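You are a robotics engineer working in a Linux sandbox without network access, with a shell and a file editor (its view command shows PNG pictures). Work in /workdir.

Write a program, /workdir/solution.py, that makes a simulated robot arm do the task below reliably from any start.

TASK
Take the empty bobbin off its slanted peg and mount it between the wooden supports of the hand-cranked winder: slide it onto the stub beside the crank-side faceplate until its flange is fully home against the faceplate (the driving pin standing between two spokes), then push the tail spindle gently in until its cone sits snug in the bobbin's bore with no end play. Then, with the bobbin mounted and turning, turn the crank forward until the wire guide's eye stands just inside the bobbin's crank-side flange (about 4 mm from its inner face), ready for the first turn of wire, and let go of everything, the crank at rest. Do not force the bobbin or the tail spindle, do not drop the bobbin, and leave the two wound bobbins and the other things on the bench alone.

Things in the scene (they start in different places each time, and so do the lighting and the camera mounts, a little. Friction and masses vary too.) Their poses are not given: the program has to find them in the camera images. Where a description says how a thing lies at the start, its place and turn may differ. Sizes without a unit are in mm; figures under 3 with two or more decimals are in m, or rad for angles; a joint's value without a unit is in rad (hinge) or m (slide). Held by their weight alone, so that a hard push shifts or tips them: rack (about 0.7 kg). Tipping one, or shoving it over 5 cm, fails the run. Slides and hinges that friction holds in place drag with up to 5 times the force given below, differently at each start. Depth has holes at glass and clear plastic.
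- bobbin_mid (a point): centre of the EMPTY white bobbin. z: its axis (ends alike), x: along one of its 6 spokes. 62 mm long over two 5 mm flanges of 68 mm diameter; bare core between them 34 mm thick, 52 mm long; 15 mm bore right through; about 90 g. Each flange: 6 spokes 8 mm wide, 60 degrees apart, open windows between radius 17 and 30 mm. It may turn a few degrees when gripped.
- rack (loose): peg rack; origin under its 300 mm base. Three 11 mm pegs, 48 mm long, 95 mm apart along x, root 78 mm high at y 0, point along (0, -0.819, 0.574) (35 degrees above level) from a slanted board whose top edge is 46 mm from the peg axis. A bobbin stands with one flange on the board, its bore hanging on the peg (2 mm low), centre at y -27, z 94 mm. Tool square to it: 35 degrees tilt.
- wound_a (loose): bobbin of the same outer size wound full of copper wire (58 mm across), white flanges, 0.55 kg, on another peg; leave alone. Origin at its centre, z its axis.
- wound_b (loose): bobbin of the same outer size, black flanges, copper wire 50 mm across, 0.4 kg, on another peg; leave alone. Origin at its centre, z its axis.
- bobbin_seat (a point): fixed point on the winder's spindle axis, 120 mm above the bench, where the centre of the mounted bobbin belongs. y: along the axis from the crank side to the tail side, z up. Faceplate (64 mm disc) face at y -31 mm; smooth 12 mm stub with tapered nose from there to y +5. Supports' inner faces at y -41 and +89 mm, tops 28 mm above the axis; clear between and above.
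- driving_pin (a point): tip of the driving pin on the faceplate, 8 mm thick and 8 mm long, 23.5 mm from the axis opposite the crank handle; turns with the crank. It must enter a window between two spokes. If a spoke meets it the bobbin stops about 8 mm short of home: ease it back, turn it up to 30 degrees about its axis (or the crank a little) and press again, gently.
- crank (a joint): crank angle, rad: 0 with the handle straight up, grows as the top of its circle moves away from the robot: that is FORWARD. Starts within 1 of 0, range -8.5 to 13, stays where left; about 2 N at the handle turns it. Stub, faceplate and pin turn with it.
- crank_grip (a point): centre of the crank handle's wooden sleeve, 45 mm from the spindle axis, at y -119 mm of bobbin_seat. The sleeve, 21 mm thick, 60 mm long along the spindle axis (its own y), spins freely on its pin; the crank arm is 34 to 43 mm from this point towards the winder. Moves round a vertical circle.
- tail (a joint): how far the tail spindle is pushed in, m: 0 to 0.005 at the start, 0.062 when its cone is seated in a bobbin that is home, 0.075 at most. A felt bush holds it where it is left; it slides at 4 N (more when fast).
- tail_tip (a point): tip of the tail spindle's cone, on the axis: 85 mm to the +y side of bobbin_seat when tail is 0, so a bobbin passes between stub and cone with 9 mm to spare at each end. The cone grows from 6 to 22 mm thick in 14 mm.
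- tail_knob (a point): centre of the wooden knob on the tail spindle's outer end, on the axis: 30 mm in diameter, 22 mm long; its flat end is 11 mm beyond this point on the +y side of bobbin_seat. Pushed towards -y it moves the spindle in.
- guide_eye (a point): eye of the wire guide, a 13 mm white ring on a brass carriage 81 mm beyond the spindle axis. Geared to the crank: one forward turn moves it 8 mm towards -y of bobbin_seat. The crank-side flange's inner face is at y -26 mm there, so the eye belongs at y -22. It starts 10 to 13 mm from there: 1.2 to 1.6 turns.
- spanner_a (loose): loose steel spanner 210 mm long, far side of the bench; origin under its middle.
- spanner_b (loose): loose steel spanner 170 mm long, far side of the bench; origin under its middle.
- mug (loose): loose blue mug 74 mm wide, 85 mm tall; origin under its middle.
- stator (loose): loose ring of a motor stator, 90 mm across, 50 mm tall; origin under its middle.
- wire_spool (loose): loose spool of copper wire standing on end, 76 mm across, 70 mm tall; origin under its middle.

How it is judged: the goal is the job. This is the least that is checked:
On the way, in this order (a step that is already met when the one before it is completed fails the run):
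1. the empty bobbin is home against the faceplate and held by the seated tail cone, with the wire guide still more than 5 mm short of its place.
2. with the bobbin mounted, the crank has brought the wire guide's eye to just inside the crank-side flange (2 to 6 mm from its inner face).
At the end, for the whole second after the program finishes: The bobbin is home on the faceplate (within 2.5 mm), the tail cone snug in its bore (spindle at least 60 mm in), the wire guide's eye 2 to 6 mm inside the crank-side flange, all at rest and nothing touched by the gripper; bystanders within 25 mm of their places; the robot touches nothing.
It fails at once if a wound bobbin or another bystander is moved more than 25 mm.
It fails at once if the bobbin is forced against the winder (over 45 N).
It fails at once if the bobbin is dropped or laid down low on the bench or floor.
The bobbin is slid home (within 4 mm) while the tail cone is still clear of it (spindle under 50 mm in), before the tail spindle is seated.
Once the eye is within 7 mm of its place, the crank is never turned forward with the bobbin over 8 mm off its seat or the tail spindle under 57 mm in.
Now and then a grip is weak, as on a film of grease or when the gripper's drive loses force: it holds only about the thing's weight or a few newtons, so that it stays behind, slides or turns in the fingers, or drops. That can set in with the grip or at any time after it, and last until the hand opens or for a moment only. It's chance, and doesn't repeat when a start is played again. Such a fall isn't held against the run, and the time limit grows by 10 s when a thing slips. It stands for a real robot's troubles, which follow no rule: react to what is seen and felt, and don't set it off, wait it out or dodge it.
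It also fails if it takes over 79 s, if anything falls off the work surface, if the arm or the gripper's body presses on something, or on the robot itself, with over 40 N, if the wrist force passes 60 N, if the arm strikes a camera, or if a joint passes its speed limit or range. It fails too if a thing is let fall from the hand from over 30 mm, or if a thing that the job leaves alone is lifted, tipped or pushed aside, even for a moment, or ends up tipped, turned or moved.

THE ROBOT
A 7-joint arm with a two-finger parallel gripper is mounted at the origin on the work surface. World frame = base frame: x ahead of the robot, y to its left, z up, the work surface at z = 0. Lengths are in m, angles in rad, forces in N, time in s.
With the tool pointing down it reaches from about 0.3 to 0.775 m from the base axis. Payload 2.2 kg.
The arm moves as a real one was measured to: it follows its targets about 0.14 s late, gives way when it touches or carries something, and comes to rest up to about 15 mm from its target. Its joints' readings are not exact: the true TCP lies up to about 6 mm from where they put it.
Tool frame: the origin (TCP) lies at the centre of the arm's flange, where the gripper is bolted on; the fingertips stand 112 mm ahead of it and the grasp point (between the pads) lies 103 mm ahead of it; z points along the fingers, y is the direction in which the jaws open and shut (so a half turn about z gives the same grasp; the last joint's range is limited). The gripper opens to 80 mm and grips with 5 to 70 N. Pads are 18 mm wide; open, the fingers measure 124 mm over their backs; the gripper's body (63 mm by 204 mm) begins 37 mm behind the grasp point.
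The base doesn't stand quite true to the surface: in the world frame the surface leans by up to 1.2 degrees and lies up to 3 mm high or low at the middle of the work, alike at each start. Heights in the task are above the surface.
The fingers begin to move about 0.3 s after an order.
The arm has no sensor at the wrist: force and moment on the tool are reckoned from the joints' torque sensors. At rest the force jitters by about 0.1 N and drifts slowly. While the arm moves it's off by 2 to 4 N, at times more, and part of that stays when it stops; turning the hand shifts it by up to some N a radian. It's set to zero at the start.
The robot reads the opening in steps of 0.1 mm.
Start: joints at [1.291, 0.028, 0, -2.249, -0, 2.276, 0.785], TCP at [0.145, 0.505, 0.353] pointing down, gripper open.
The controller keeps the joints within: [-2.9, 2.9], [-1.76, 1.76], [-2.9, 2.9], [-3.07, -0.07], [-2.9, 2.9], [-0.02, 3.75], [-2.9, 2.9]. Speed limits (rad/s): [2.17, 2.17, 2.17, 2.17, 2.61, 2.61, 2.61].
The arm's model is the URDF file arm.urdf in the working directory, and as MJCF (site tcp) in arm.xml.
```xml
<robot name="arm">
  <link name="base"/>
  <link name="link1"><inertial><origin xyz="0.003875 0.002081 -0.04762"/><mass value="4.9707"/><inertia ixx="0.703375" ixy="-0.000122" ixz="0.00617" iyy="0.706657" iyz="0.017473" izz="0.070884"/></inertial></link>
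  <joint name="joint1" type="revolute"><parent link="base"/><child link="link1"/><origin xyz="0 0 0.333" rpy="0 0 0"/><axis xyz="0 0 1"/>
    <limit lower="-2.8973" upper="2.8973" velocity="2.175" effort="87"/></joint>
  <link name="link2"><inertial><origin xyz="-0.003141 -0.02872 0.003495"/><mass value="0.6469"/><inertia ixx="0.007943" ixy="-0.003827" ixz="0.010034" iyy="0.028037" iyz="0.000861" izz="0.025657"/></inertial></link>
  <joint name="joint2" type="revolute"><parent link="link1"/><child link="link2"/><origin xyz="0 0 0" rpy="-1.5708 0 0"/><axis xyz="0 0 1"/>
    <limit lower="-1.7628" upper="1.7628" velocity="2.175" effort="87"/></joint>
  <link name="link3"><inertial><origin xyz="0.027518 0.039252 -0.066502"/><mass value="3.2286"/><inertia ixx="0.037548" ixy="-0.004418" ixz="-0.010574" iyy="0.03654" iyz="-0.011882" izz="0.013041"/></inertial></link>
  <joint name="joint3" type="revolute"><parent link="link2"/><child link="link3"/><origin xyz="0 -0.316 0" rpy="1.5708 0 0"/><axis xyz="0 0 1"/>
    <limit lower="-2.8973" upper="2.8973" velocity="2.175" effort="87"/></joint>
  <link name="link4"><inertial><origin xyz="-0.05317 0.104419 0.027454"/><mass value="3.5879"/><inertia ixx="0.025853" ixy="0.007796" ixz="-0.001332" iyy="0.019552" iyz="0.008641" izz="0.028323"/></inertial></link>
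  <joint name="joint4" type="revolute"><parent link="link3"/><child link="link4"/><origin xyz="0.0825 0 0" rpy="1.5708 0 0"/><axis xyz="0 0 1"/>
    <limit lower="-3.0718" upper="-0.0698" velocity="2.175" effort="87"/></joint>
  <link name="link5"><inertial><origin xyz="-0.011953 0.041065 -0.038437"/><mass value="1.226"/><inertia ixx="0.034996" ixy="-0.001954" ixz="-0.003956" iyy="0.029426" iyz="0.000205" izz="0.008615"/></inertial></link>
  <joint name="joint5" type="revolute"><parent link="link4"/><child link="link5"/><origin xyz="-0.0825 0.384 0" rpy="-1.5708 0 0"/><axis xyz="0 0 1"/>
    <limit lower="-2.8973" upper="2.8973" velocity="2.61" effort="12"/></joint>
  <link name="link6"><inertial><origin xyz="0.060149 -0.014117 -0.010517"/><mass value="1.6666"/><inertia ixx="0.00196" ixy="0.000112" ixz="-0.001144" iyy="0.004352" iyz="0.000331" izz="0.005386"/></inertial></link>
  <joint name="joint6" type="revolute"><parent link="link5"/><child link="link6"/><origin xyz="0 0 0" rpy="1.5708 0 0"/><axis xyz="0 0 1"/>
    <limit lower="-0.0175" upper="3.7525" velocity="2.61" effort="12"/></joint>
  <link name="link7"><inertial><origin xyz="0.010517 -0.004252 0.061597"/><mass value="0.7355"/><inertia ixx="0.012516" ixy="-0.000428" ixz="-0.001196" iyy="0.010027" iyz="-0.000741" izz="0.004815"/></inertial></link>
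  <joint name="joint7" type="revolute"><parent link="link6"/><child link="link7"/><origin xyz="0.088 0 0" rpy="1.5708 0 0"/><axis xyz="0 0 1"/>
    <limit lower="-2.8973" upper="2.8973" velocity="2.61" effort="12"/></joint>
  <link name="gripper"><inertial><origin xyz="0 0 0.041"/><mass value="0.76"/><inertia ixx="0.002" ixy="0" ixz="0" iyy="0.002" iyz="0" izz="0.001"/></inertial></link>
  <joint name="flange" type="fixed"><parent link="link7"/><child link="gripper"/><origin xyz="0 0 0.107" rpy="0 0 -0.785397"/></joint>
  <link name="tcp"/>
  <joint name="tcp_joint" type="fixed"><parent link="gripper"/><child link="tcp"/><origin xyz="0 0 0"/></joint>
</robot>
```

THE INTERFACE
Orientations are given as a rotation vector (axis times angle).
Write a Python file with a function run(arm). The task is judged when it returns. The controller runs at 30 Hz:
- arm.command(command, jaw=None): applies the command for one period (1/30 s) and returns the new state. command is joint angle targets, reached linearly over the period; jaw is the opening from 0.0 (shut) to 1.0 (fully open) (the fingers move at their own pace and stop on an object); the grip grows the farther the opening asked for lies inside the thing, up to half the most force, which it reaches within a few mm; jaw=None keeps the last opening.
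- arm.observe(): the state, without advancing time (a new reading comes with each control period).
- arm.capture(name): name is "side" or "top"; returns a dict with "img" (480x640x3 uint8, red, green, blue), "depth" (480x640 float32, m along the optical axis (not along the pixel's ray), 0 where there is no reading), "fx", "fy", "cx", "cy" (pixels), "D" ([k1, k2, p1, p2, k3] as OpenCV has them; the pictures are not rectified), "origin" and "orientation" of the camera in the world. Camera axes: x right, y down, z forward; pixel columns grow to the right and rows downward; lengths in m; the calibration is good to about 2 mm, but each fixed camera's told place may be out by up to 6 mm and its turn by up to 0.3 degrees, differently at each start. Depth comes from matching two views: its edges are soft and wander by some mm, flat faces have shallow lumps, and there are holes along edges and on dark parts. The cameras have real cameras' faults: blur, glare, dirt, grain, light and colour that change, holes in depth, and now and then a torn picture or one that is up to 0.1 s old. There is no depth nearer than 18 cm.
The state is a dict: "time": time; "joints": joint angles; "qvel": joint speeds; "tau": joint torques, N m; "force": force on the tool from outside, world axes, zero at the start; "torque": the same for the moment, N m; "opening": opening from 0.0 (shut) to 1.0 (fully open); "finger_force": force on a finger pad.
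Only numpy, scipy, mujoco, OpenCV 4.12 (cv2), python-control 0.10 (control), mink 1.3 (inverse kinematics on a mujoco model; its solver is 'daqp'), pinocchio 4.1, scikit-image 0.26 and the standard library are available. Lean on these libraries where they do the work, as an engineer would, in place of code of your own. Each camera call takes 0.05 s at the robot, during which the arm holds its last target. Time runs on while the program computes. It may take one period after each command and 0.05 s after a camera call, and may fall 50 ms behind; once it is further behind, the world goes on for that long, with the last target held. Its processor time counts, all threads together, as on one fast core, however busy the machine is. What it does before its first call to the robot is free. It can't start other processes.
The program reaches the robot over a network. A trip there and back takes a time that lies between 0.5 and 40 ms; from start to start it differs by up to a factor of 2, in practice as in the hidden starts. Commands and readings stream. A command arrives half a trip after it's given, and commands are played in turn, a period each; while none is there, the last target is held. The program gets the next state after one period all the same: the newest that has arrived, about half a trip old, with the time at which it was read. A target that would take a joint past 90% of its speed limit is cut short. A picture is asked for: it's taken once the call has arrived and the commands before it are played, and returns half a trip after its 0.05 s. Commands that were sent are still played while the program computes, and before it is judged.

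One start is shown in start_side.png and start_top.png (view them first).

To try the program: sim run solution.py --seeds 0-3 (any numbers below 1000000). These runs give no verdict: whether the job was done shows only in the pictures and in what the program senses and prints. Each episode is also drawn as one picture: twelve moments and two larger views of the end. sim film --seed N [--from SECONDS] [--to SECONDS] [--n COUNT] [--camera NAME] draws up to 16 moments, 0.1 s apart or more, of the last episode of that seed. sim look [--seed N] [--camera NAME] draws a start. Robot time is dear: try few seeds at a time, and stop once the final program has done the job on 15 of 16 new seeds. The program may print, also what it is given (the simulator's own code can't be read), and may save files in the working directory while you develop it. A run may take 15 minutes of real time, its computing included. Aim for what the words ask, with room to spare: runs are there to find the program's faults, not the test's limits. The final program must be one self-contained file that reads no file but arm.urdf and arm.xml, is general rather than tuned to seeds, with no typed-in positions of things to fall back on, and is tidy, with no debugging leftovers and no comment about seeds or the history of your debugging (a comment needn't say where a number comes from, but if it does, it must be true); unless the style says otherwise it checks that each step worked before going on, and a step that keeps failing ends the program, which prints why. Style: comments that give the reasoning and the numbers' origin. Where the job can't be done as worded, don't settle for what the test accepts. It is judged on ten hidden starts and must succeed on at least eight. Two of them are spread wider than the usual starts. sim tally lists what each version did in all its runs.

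View /workdir/start_side.png

View /workdir/start_top.png

```bash
cd /workdir; ls -la; cat arm.xml; sim --help; nproc
```

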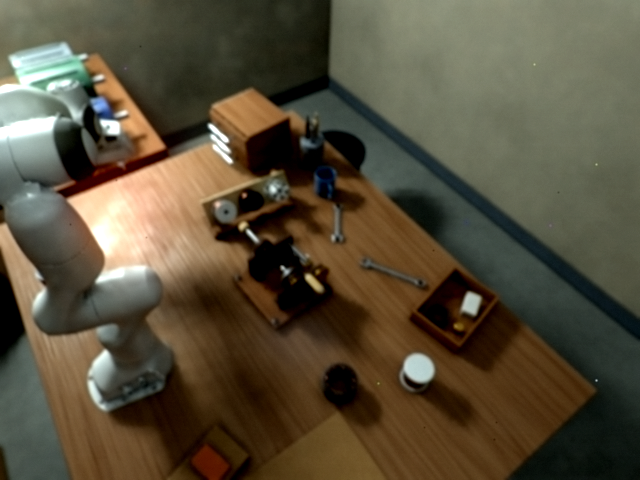

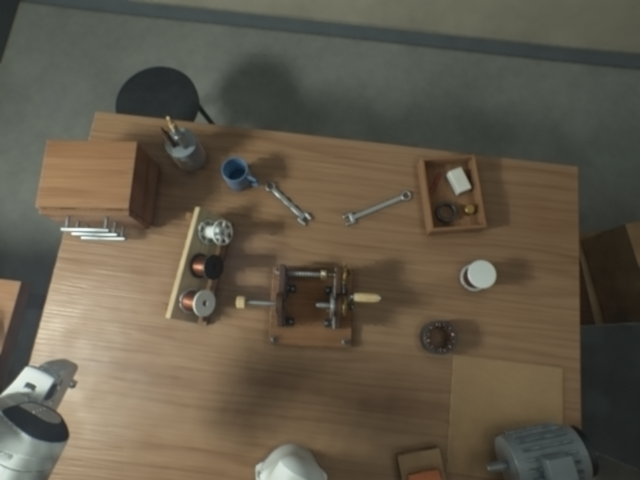

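```text
total 660
drwxr-xr-x  3 agent agent   4096 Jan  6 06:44 .
drwxr-xr-x 23 root  root    4096 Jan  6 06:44 ..
-rw-r--r--  1 agent agent   3566 Jan  1  1970 arm.urdf
-rw-r--r--  1 agent agent   2532 Jan  1  1970 arm.xml
drwxr-xr-x  2 agent agent   4096 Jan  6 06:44 pics
-rw-r--r--  1 agent agent 357214 Jan  1  1970 start_side.png
-rw-r--r--  1 agent agent 291032 Jan  1  1970 start_top.png
<mujoco model="arm">
  <compiler angle="radian" eulerseq="XYZ"/>
  <worldbody>
    <body name="link1" pos="0 0 0.333" euler="0 0 0">
      <joint name="joint1" axis="0 0 1" range="-2.8973 2.8973" armature="0.22"/>
      <inertial pos="0.003875 0.002081 -0.04762" mass="4.9707" fullinertia="0.703375 0.706657 0.070884 -0.000122 0.00617 0.017473"/>
      <body name="link2" pos="0 0 0" euler="-1.5708 0 0">
        <joint name="joint2" axis="0 0 1" range="-1.7628 1.7628" armature="0.194"/>
        <inertial pos="-0.003141 -0.02872 0.003495" mass="0.6469" fullinertia="0.007943 0.028037 0.025657 -0.003827 0.010034 0.000861"/>
        <body name="link3" pos="0 -0.316 0" euler="1.5708 0 0">
          <joint name="joint3" axis="0 0 1" range="-2.8973 2.8973" armature="0.172"/>
          <inertial pos="0.027518 0.039252 -0.066502" mass="3.2286" fullinertia="0.037548 0.03654 0.013041 -0.004418 -0.010574 -0.011882"/>
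          <body name="link4" pos="0.0825 0 0" euler="1.5708 0 0">
            <joint name="joint4" axis="0 0 1" range="-3.0718 -0.0698" armature="0.162"/>
            <inertial pos="-0.05317 0.104419 0.027454" mass="3.5879" fullinertia="0.025853 0.019552 0.028323 0.007796 -0.001332 0.008641"/>
            <body name="link5" pos="-0.0825 0.384 0" euler="-1.5708 0 0">
              <joint name="joint5" axis="0 0 1" range="-2.8973 2.8973" armature="0.018"/>
              <inertial pos="-0.011953 0.041065 -0.038437" mass="1.226" fullinertia="0.034996 0.029426 0.008615 -0.001954 -0.003956 0.000205"/>
              <body name="link6" pos="0 0 0" euler="1.5708 0 0">
                <joint name="joint6" axis="0 0 1" range="-0.0175 3.7525" armature="0.047"/>
                <inertial pos="0.060149 -0.014117 -0.010517" mass="1.6666" fullinertia="0.00196 0.004352 0.005386 0.000112 -0.001144 0.000331"/>
                <body name="link7" pos="0.088 0 0" euler="1.5708 0 0">
                  <joint name="joint7" axis="0 0 1" range="-2.8973 2.8973" armature="0.038"/>
                  <inertial pos="0.010517 -0.004252 0.061597" mass="0.7355" fullinertia="0.012516 0.010027 0.004815 -0.000428 -0.001196 -0.000741"/>
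                  <body name="gripper" pos="0 0 0.107" euler="0 0 -0.785397">
                    <inertial pos="0 0 0.041" mass="0.76" diaginertia="0.002 0.002 0.001"/>
                    <site name="tcp" pos="0 0 0"/>
                  </body>
                </body>
              </body>
            </body>
          </body>
        </body>
      </body>
    </body>
  </worldbody>
</mujoco>usage: sim [-h] {run,look,film,tally} ...

positional arguments:
  {run,look,film,tally}

options:
  -h, --help            show this help message and exit
4
```

```bash
cd /workdir; for c in run look film tally; do sim $c --help; done; ls pics; sim look --seed 1; sim look --seed 2 --camera top; ls pics; which python python3; python3 -c "import matplotlib; print('mpl')"
```

```text
usage: sim run [-h] [--seeds SEEDS] [--film] program

positional arguments:
  program

options:
  -h, --help     show this help message and exit
  --seeds SEEDS
  --film
usage: sim look [-h] [--seed SEED] [--camera CAMERA]

options:
  -h, --help       show this help message and exit
  --seed SEED
  --camera CAMERA
usage: sim film [-h] [--seed SEED] [--from START] [--to STOP] [--n N]
                [--camera CAMERA]

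options:
  -h, --help       show this help message and exit
  --seed SEED
  --from START
  --to STOP
  --n N
  --camera CAMERA
usage: sim tally [-h] [program]

positional arguments:
  program

options:
  -h, --help  show this help message and exit
picture: /workdir/pics/look_1.png
picture: /workdir/pics/look_2.png
look_1.png
look_2.png
/bin/python
/bin/python3
mpl
```

View /workdir/pics/look_1.png

View /workdir/pics/look_2.png

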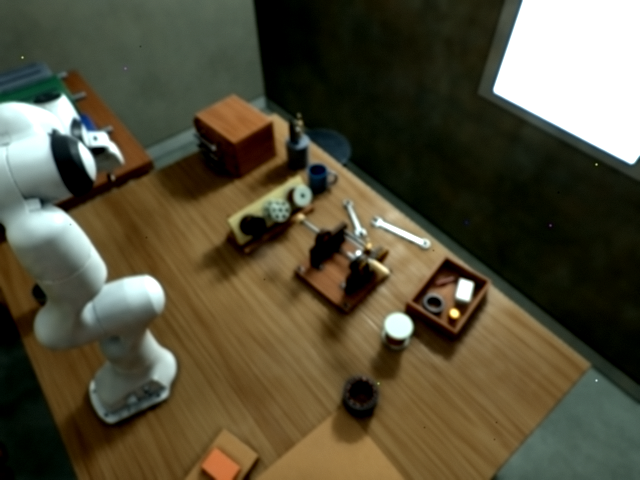

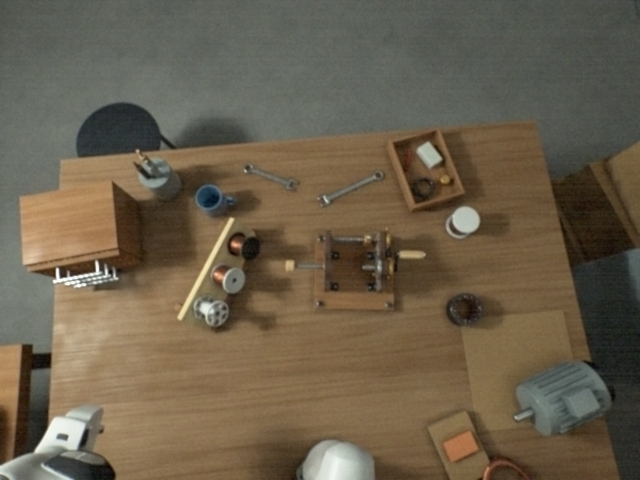

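```bash
cd /workdir; mkdir -p data dev; cat > dev/grab.py <<'E'
import numpy as np, pickle, os, time
def run(arm):
    s=arm.observe()
    caps={'top':[], 'side':[]}
    for i in range(6):
        for n in caps: caps[n].append(arm.capture(n))
    k=len([f for f in os.listdir('/workdir/data') if f.startswith('g')])
    c=caps['top'][0]
    key='%06d'%(int(abs(c['origin'][0])*1e6)%1000000)
    pickle.dump(caps,open('/workdir/data/g%s.pkl'%key,'wb'))
    print(key,s, arm.observe()['time'])
    for n in caps: print({k:v for k,v in caps[n][0].items() if k not in('img','depth')})
E
time sim run dev/grab.py --seeds 0-11; ls data
```

```text
seed 0: ran (2.14 s)
  peaks (forces smoothed over 0.04 s; joint_speed as a share of its limit): {'wrist_N': 0.04, 'joint_speed': 0.0}
  printed:
    321985 {'time': 0.0, 'joints': array([ 1.29089735e+00,  2.80952111e-02, -9.77659108e-04, -2.24816965e+00,
           -1.76062290e-07,  2.27622791e+00,  7.85404588e-01]), 'qvel': array([-1.02182542e-03,  3.57552026e-04, -7.59607064e-04,  3.79277777e-04,
            5.06729400e-04,  1.34953496e-03,  9.11782578e-05]), 'tau': array([ 4.99034140e-01, -2.88980108e+01,  6.06383359e-01,  2.10206137e+01,
            4.75975035e-01,  2.30480976e+00, -1.93921847e-02]), 'force': array([0., 0., 0.]), 'torque': array([-0.003186  , -0.00206082, -0.00479225]), 'finger_force': 0.0, 'opening': 1.000248447204969} 0.8333
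    {'fx': 438.34666666666664, 'fy': 438.34666666666664, 'cx': 319.5, 'cy': 239.5, 'D': array([-0.05,  0.06,  0.  ,  0.  ,  0.  ]), 'origin': array([3.21985339e-01, 8.74565220e-04, 1.22739734e+00]), 'orientation': array([-2.0786064 ,  2.12504544, -0.27264505])}
    {'fx': 439.7733333333333, 'fy': 439.7733333333333, 'cx': 319.5, 'cy': 239.5, 'D': array([-0.05,  0.06,  0.  ,  0.  ,  0.  ]), 'origin': array([ 0.07657541, -0.65865817,  1.14263837]), 'orientation': array([-2.36453603,  0.79023992, -0.3066377 ])}
seed 1: ran (2.16 s)
  peaks (forces smoothed over 0.04 s; joint_speed as a share of its limit): {'wrist_N': 0.04, 'joint_speed': 0.0}
  printed:
    304287 {'time': 0.0, 'joints': array([ 1.29090028e+00,  2.80978957e-02, -9.81744361e-04, -2.24817257e+00,
            6.51445934e-07,  2.27623566e+00,  7.85398798e-01]), 'qvel': array([-0.00087489,  0.00073071,  0.00115741,  0.00124852,  0.00063286,
            0.00058684,  0.00037904]), 'tau': array([ 5.02472231e-01, -2.88724282e+01,  6.18681880e-01,  2.10510670e+01,
            4.98763750e-01,  2.31463530e+00, -1.97927404e-02]), 'force': array([0., 0., 0.]), 'torque': array([ 0.00472904, -0.01081982,  0.00320115]), 'finger_force': 0.0, 'opening': 1.000248447204969} 0.85
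    {'fx': 438.34666666666664, 'fy': 438.34666666666664, 'cx': 319.5, 'cy': 239.5, 'D': array([-0.05,  0.06,  0.  ,  0.  ,  0.  ]), 'origin': array([0.30428759, 0.01182341, 1.24810121]), 'orientation': array([-2.05560053,  2.13374583, -0.27370357])}
    {'fx': 439.7733333333333, 'fy': 439.7733333333333, 'cx': 319.5, 'cy': 239.5, 'D': array([-0.05,  0.06,  0.  ,  0.  ,  0.  ]), 'origin': array([ 0.07601094, -0.64407183,  1.15679161]), 'orientation': array([-2.35645016,  0.83457465, -0.28985681])}
seed 2: ran (2.23 s)
  peaks (forces smoothed over 0.04 s; joint_speed as a share of its limit): {'wrist_N': 0.04, 'joint_speed': 0.0}
  printed:
    315669 {'time': 0.0, 'joints': array([ 1.29090422e+00,  2.80979960e-02, -9.79860315e-04, -2.24816993e+00,
           -2.53562755e-06,  2.27623801e+00,  7.85400750e-01]), 'qvel': array([ 6.09320463e-04,  1.13160528e-03,  6.74693411e-04, -3.53244976e-04,
            5.08818832e-04,  7.41535758e-05,  6.84486309e-05]), 'tau': array([  0.49857262, -28.89591016,   0.58044656,  21.02033464,
             0.48298368,   2.30654602,  -0.04706388]), 'force': array([0., 0., 0.]), 'torque': array([ 0.00119099,  0.00621348, -0.00338409]), 'finger_force': 0.0, 'opening': 1.000248447204969} 0.9167
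    {'fx': 438.34666666666664, 'fy': 438.34666666666664, 'cx': 319.5, 'cy': 239.5, 'D': array([-0.05,  0.06,  0.  ,  0.  ,  0.  ]), 'origin': array([0.31566917, 0.02887258, 1.25320894]), 'orientation': array([-2.00555679,  2.19978352, -0.29174018])}
    {'fx': 439.7733333333333, 'fy': 439.7733333333333, 'cx': 319.5, 'cy': 239.5, 'D': array([-0.05,  0.06,  0.  ,  0.  ,  0.  ]), 'origin': array([ 0.07208513, -0.6397495 ,  1.17843876]), 'orientation': array([-2.3732956 ,  0.82966626, -0.31720393])}
seed 3: ran (2.1 s)
  peaks (forces smoothed over 0.04 s; joint_speed as a share of its limit): {'wrist_N': 0.04, 'joint_speed': 0.0}
  printed:
    328688 {'time': 0.0, 'joints': array([ 1.29090138e+00,  2.80974689e-02, -9.82786142e-04, -2.24817026e+00,
            4.59405380e-06,  2.27623411e+00,  7.85401673e-01]), 'qvel': array([ 8.48344728e-05,  1.32991234e-03, -1.25746968e-04, -1.19298466e-04,
            2.20184191e-05, -7.87216209e-04, -6.25835818e-05]), 'tau': array([ 5.24545694e-01, -2.88849855e+01,  5.93802990e-01,  2.09969712e+01,
            4.82318576e-01,  2.32139484e+00, -1.44535283e-02]), 'force': array([0., 0., 0.]), 'torque': array([-0.00314738, -0.00437543, -0.00669079]), 'finger_force': 0.0, 'opening': 1.000248447204969} 0.7917
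    {'fx': 438.34666666666664, 'fy': 438.34666666666664, 'cx': 319.5, 'cy': 239.5, 'D': array([-0.05,  0.06,  0.  ,  0.  ,  0.  ]), 'origin': array([0.32868859, 0.01209454, 1.25454139]), 'orientation': array([-2.21234059,  2.01773185, -0.24343812])}
    {'fx': 439.7733333333333, 'fy': 439.7733333333333, 'cx': 319.5, 'cy': 239.5, 'D': array([-0.05,  0.06,  0.  ,  0.  ,  0.  ]), 'origin': array([ 0.0561183 , -0.63479686,  1.14271619]), 'orientation': array([-2.36248115,  0.81916726, -0.32225477])}
seed 4: ran (2.16 s)
  peaks (forces smoothed over 0.04 s; joint_speed as a share of its limit): {'wrist_N': 0.04, 'joint_speed': 0.0}
  printed:
    305311 {'time': 0.0, 'joints': array([ 1.29090097e+00,  2.80980190e-02, -9.80687516e-04, -2.24816791e+00,
            1.26250916e-06,  2.27623391e+00,  7.85395317e-01]), 'qvel': array([-3.07548878e-04,  3.27488998e-04, -3.88747274e-04,  6.16250230e-04,
            4.07385624e-04, -3.77124369e-04, -6.51887841e-05]), 'tau': array([  0.5077534 , -28.91661434,   0.58445425,  21.0250262 ,
             0.4706807 ,   2.34022508,  -0.05326128]), 'force': array([0., 0., 0.]), 'torque': array([ 0.01242758, -0.00892601,  0.0133458 ]), 'finger_force': 0.0, 'opening': 1.000248447204969} 0.85
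    {'fx': 438.34666666666664, 'fy': 438.34666666666664, 'cx': 319.5, 'cy': 239.5, 'D': array([-0.05,  0.06,  0.  ,  0.  ,  0.  ]), 'origin': array([ 3.05311425e-01, -1.21621442e-03,  1.25173518e+00]), 'orientation': array([-2.18135794,  2.00571451, -0.27382997])}
    {'fx': 439.7733333333333, 'fy': 439.7733333333333, 'cx': 319.5, 'cy': 239.5, 'D': array([-0.05,  0.06,  0.  ,  0.  ,  0.  ]), 'origin': array([ 0.09150773, -0.67094721,  1.17196404]), 'orientation': array([-2.39489026,  0.75059169, -0.27680164])}
seed 5: ran (2.19 s)
  peaks (forces smoothed over 0.04 s; joint_speed as a share of its limit): {'wrist_N': 0.04, 'joint_speed': 0.0}
  printed:
    314323 {'time': 0.0, 'joints': array([ 1.29090160e+00,  2.80949129e-02, -9.81449213e-04, -2.24817473e+00,
            1.81898773e-06,  2.27623023e+00,  7.85394429e-01]), 'qvel': array([-0.00050987, -0.00011699,  0.00037809,  0.00036361,  0.00046492,
           -0.00144312, -0.00064775]), 'tau': array([ 5.18423870e-01, -2.89228279e+01,  6.07901173e-01,  2.09851956e+01,
            4.66064251e-01,  2.30019261e+00, -8.95228490e-03]), 'force': array([0., 0., 0.]), 'torque': array([-0.00105027,  0.00281125,  0.00450646]), 'finger_force': 0.0, 'opening': 1.000248447204969} 0.8833
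    {'fx': 438.34666666666664, 'fy': 438.34666666666664, 'cx': 319.5, 'cy': 239.5, 'D': array([-0.05,  0.06,  0.  ,  0.  ,  0.  ]), 'origin': array([0.3143235 , 0.02350435, 1.23904274]), 'orientation': array([-2.00105407,  2.20688606, -0.27841639])}
    {'fx': 439.7733333333333, 'fy': 439.7733333333333, 'cx': 319.5, 'cy': 239.5, 'D': array([-0.05,  0.06,  0.  ,  0.  ,  0.  ]), 'origin': array([ 0.05898652, -0.64728558,  1.16213939]), 'orientation': array([-2.3403212 ,  0.84246456, -0.2987878 ])}
seed 6: ran (2.08 s)
  peaks (forces smoothed over 0.04 s; joint_speed as a share of its limit): {'wrist_N': 0.04, 'joint_speed': 0.0}
  printed:
    341464 {'time': 0.0, 'joints': array([ 1.29089708e+00,  2.80944318e-02, -9.81555020e-04, -2.24817152e+00,
           -3.50914426e-06,  2.27623750e+00,  7.85399498e-01]), 'qvel': array([ 4.92029185e-05,  2.48829820e-04, -2.48099014e-04,  6.90571950e-04,
            2.26525673e-04, -4.38512558e-04,  2.99662398e-05]), 'tau': array([  0.52944875, -28.87375386,   0.60747514,  21.02520297,
             0.45475992,   2.31965935,  -0.03765406]), 'force': array([0., 0., 0.]), 'torque': array([0.00546744, 0.00198966, 0.00253583]), 'finger_force': 0.0, 'opening': 1.000248447204969} 0.775
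    {'fx': 438.34666666666664, 'fy': 438.34666666666664, 'cx': 319.5, 'cy': 239.5, 'D': array([-0.05,  0.06,  0.  ,  0.  ,  0.  ]), 'origin': array([ 0.34146471, -0.00244358,  1.24216899]), 'orientation': array([-2.14072543,  2.08447307, -0.26018686])}
    {'fx': 439.7733333333333, 'fy': 439.7733333333333, 'cx': 319.5, 'cy': 239.5, 'D': array([-0.05,  0.06,  0.  ,  0.  ,  0.  ]), 'origin': array([ 0.07660571, -0.65785722,  1.15588843]), 'orientation': array([-2.37945671,  0.75018341, -0.3140615 ])}
seed 7: ran (2.09 s)
  peaks (forces smoothed over 0.04 s; joint_speed as a share of its limit): {'wrist_N': 0.04, 'joint_speed': 0.0}
  printed:
    301229 {'time': 0.0, 'joints': array([ 1.29089816e+00,  2.80981189e-02, -9.82179178e-04, -2.24817585e+00,
            1.28612370e-06,  2.27623118e+00,  7.85399344e-01]), 'qvel': array([ 2.84482631e-05,  8.61885617e-04,  8.97108481e-04, -1.96573605e-04,
            3.92283102e-04,  2.17245475e-04, -4.41458951e-04]), 'tau': array([ 5.51527235e-01, -2.89136493e+01,  5.64927218e-01,  2.10488770e+01,
            4.68799722e-01,  2.27730579e+00, -1.75119127e-02]), 'force': array([0., 0., 0.]), 'torque': array([-0.00667396,  0.00446945,  0.01210802]), 'finger_force': 0.0, 'opening': 1.000248447204969} 0.7833
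    {'fx': 438.34666666666664, 'fy': 438.34666666666664, 'cx': 319.5, 'cy': 239.5, 'D': array([-0.05,  0.06,  0.  ,  0.  ,  0.  ]), 'origin': array([0.30122997, 0.00210959, 1.23226118]), 'orientation': array([-2.19986364,  1.98059226, -0.27943527])}
    {'fx': 439.7733333333333, 'fy': 439.7733333333333, 'cx': 319.5, 'cy': 239.5, 'D': array([-0.05,  0.06,  0.  ,  0.  ,  0.  ]), 'origin': array([ 0.05794736, -0.66255018,  1.16297733]), 'orientation': array([-2.35822545,  0.81298041, -0.28239151])}
seed 8: ran (2.11 s)
  peaks (forces smoothed over 0.04 s; joint_speed as a share of its limit): {'wrist_N': 0.04, 'joint_speed': 0.0}
  printed:
    336277 {'time': 0.0, 'joints': array([ 1.29090046e+00,  2.80961042e-02, -9.86776384e-04, -2.24816828e+00,
            3.29347742e-06,  2.27623842e+00,  7.85402170e-01]), 'qvel': array([ 2.30869011e-05,  7.85717453e-04,  9.10746064e-05,  6.22313322e-04,
            3.04862538e-04, -9.06250690e-04, -9.25500429e-04]), 'tau': array([  0.55082403, -28.91948167,   0.58898563,  20.99410793,
             0.48793433,   2.30889816,  -0.04157342]), 'force': array([0., 0., 0.]), 'torque': array([-0.00136707,  0.00735287, -0.00781996]), 'finger_force': 0.0, 'opening': 1.000248447204969} 0.8
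    {'fx': 438.34666666666664, 'fy': 438.34666666666664, 'cx': 319.5, 'cy': 239.5, 'D': array([-0.05,  0.06,  0.  ,  0.  ,  0.  ]), 'origin': array([0.33627769, 0.02021426, 1.24411842]), 'orientation': array([-2.01817316,  2.21027727, -0.27459777])}
    {'fx': 439.7733333333333, 'fy': 439.7733333333333, 'cx': 319.5, 'cy': 239.5, 'D': array([-0.05,  0.06,  0.  ,  0.  ,  0.  ]), 'origin': array([ 0.09081638, -0.65630938,  1.1813382 ]), 'orientation': array([-2.38006629,  0.7837174 , -0.29154303])}
seed 9: ran (2.13 s)
  peaks (forces smoothed over 0.04 s; joint_speed as a share of its limit): {'wrist_N': 0.04, 'joint_speed': 0.0}
  printed:
    314609 {'time': 0.0, 'joints': array([ 1.29090399e+00,  2.80937642e-02, -9.76893458e-04, -2.24816470e+00,
           -3.36289957e-06,  2.27623606e+00,  7.85400598e-01]), 'qvel': array([-3.17621175e-04,  7.09559099e-04,  2.41361007e-04, -9.69572088e-05,
            2.41083563e-05, -5.94377797e-05,  9.01034605e-05]), 'tau': array([  0.4869669 , -28.91865772,   0.62747643,  21.02657164,
             0.46428234,   2.28969546,  -0.05600759]), 'force': array([0., 0., 0.]), 'torque': array([ 0.00259935,  0.0076841 , -0.00044714]), 'finger_force': 0.0, 'opening': 1.000248447204969} 0.825
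    {'fx': 438.34666666666664, 'fy': 438.34666666666664, 'cx': 319.5, 'cy': 239.5, 'D': array([-0.05,  0.06,  0.  ,  0.  ,  0.  ]), 'origin': array([0.31460995, 0.01121332, 1.25289994]), 'orientation': array([-2.05171979,  2.14101099, -0.28033706])}
    {'fx': 439.7733333333333, 'fy': 439.7733333333333, 'cx': 319.5, 'cy': 239.5, 'D': array([-0.05,  0.06,  0.  ,  0.  ,  0.  ]), 'origin': array([ 0.0894815 , -0.64172036,  1.16512624]), 'orientation': array([-2.3832938 ,  0.77269985, -0.30446557])}
seed 10: ran (2.18 s)
  peaks (forces smoothed over 0.04 s; joint_speed as a share of its limit): {'wrist_N': 0.04, 'joint_speed': 0.0}
  printed:
    340997 {'time': 0.0, 'joints': array([ 1.29090024e+00,  2.81009440e-02, -9.81488658e-04, -2.24816814e+00,
            2.10130672e-06,  2.27623169e+00,  7.85397481e-01]), 'qvel': array([ 5.94122179e-04,  4.36468112e-04,  3.19871828e-04,  4.27201967e-04,
            4.12389034e-05, -6.16326376e-04, -4.98705272e-04]), 'tau': array([  0.52849168, -28.86615744,   0.59805732,  20.99573461,
             0.49472426,   2.31699887,  -0.05603365]), 'force': array([0., 0., 0.]), 'torque': array([ 0.00761117, -0.00774435,  0.00620435]), 'finger_force': 0.0, 'opening': 1.000248447204969} 0.8667
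    {'fx': 438.34666666666664, 'fy': 438.34666666666664, 'cx': 319.5, 'cy': 239.5, 'D': array([-0.05,  0.06,  0.  ,  0.  ,  0.  ]), 'origin': array([0.34099757, 0.00229586, 1.25889588]), 'orientation': array([-2.15668809,  2.09988352, -0.24219411])}
    {'fx': 439.7733333333333, 'fy': 439.7733333333333, 'cx': 319.5, 'cy': 239.5, 'D': array([-0.05,  0.06,  0.  ,  0.  ,  0.  ]), 'origin': array([ 0.09328347, -0.63910871,  1.18144746]), 'orientation': array([-2.39339086,  0.77209401, -0.3035871 ])}
seed 11: ran (2.12 s)
  peaks (forces smoothed over 0.04 s; joint_speed as a share of its limit): {'wrist_N': 0.04, 'joint_speed': 0.0}
  printed:
    311151 {'time': 0.0, 'joints': array([ 1.29090382e+00,  2.80969025e-02, -9.85612281e-04, -2.24817767e+00,
            2.17382080e-06,  2.27623811e+00,  7.85399579e-01]), 'qvel': array([-9.13648876e-04, -6.85752885e-05, -7.69474188e-05,  1.53478463e-04,
           -1.38758216e-05, -6.46739073e-04, -8.51670671e-04]), 'tau': array([  0.54845133, -28.88668137,   0.54817354,  21.03720045,
             0.44827318,   2.27615753,  -0.03068325]), 'force': array([0., 0., 0.]), 'torque': array([ 0.00150906, -0.01132629, -0.00772833]), 'finger_force': 0.0, 'opening': 1.000248447204969} 0.8083
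    {'fx': 438.34666666666664, 'fy': 438.34666666666664, 'cx': 319.5, 'cy': 239.5, 'D': array([-0.05,  0.06,  0.  ,  0.  ,  0.  ]), 'origin': array([0.31115134, 0.00387281, 1.25886425]), 'orientation': array([-2.15931103,  2.039273  , -0.2616487 ])}
    {'fx': 439.7733333333333, 'fy': 439.7733333333333, 'cx': 319.5, 'cy': 239.5, 'D': array([-0.05,  0.06,  0.  ,  0.  ,  0.  ]), 'origin': array([ 0.08292984, -0.6599734 ,  1.185282  ]), 'orientation': array([-2.39079689,  0.75139149, -0.2757607 ])}
12 run
g301229.pkl
g304287.pkl
g305311.pkl
g311151.pkl
g314323.pkl
g314609.pkl
g315669.pkl
g321985.pkl
g328688.pkl
g336277.pkl
g340997.pkl
g341464.pkl

real	1m3.794s
user	0m0.020s
sys	0m0.016s
```

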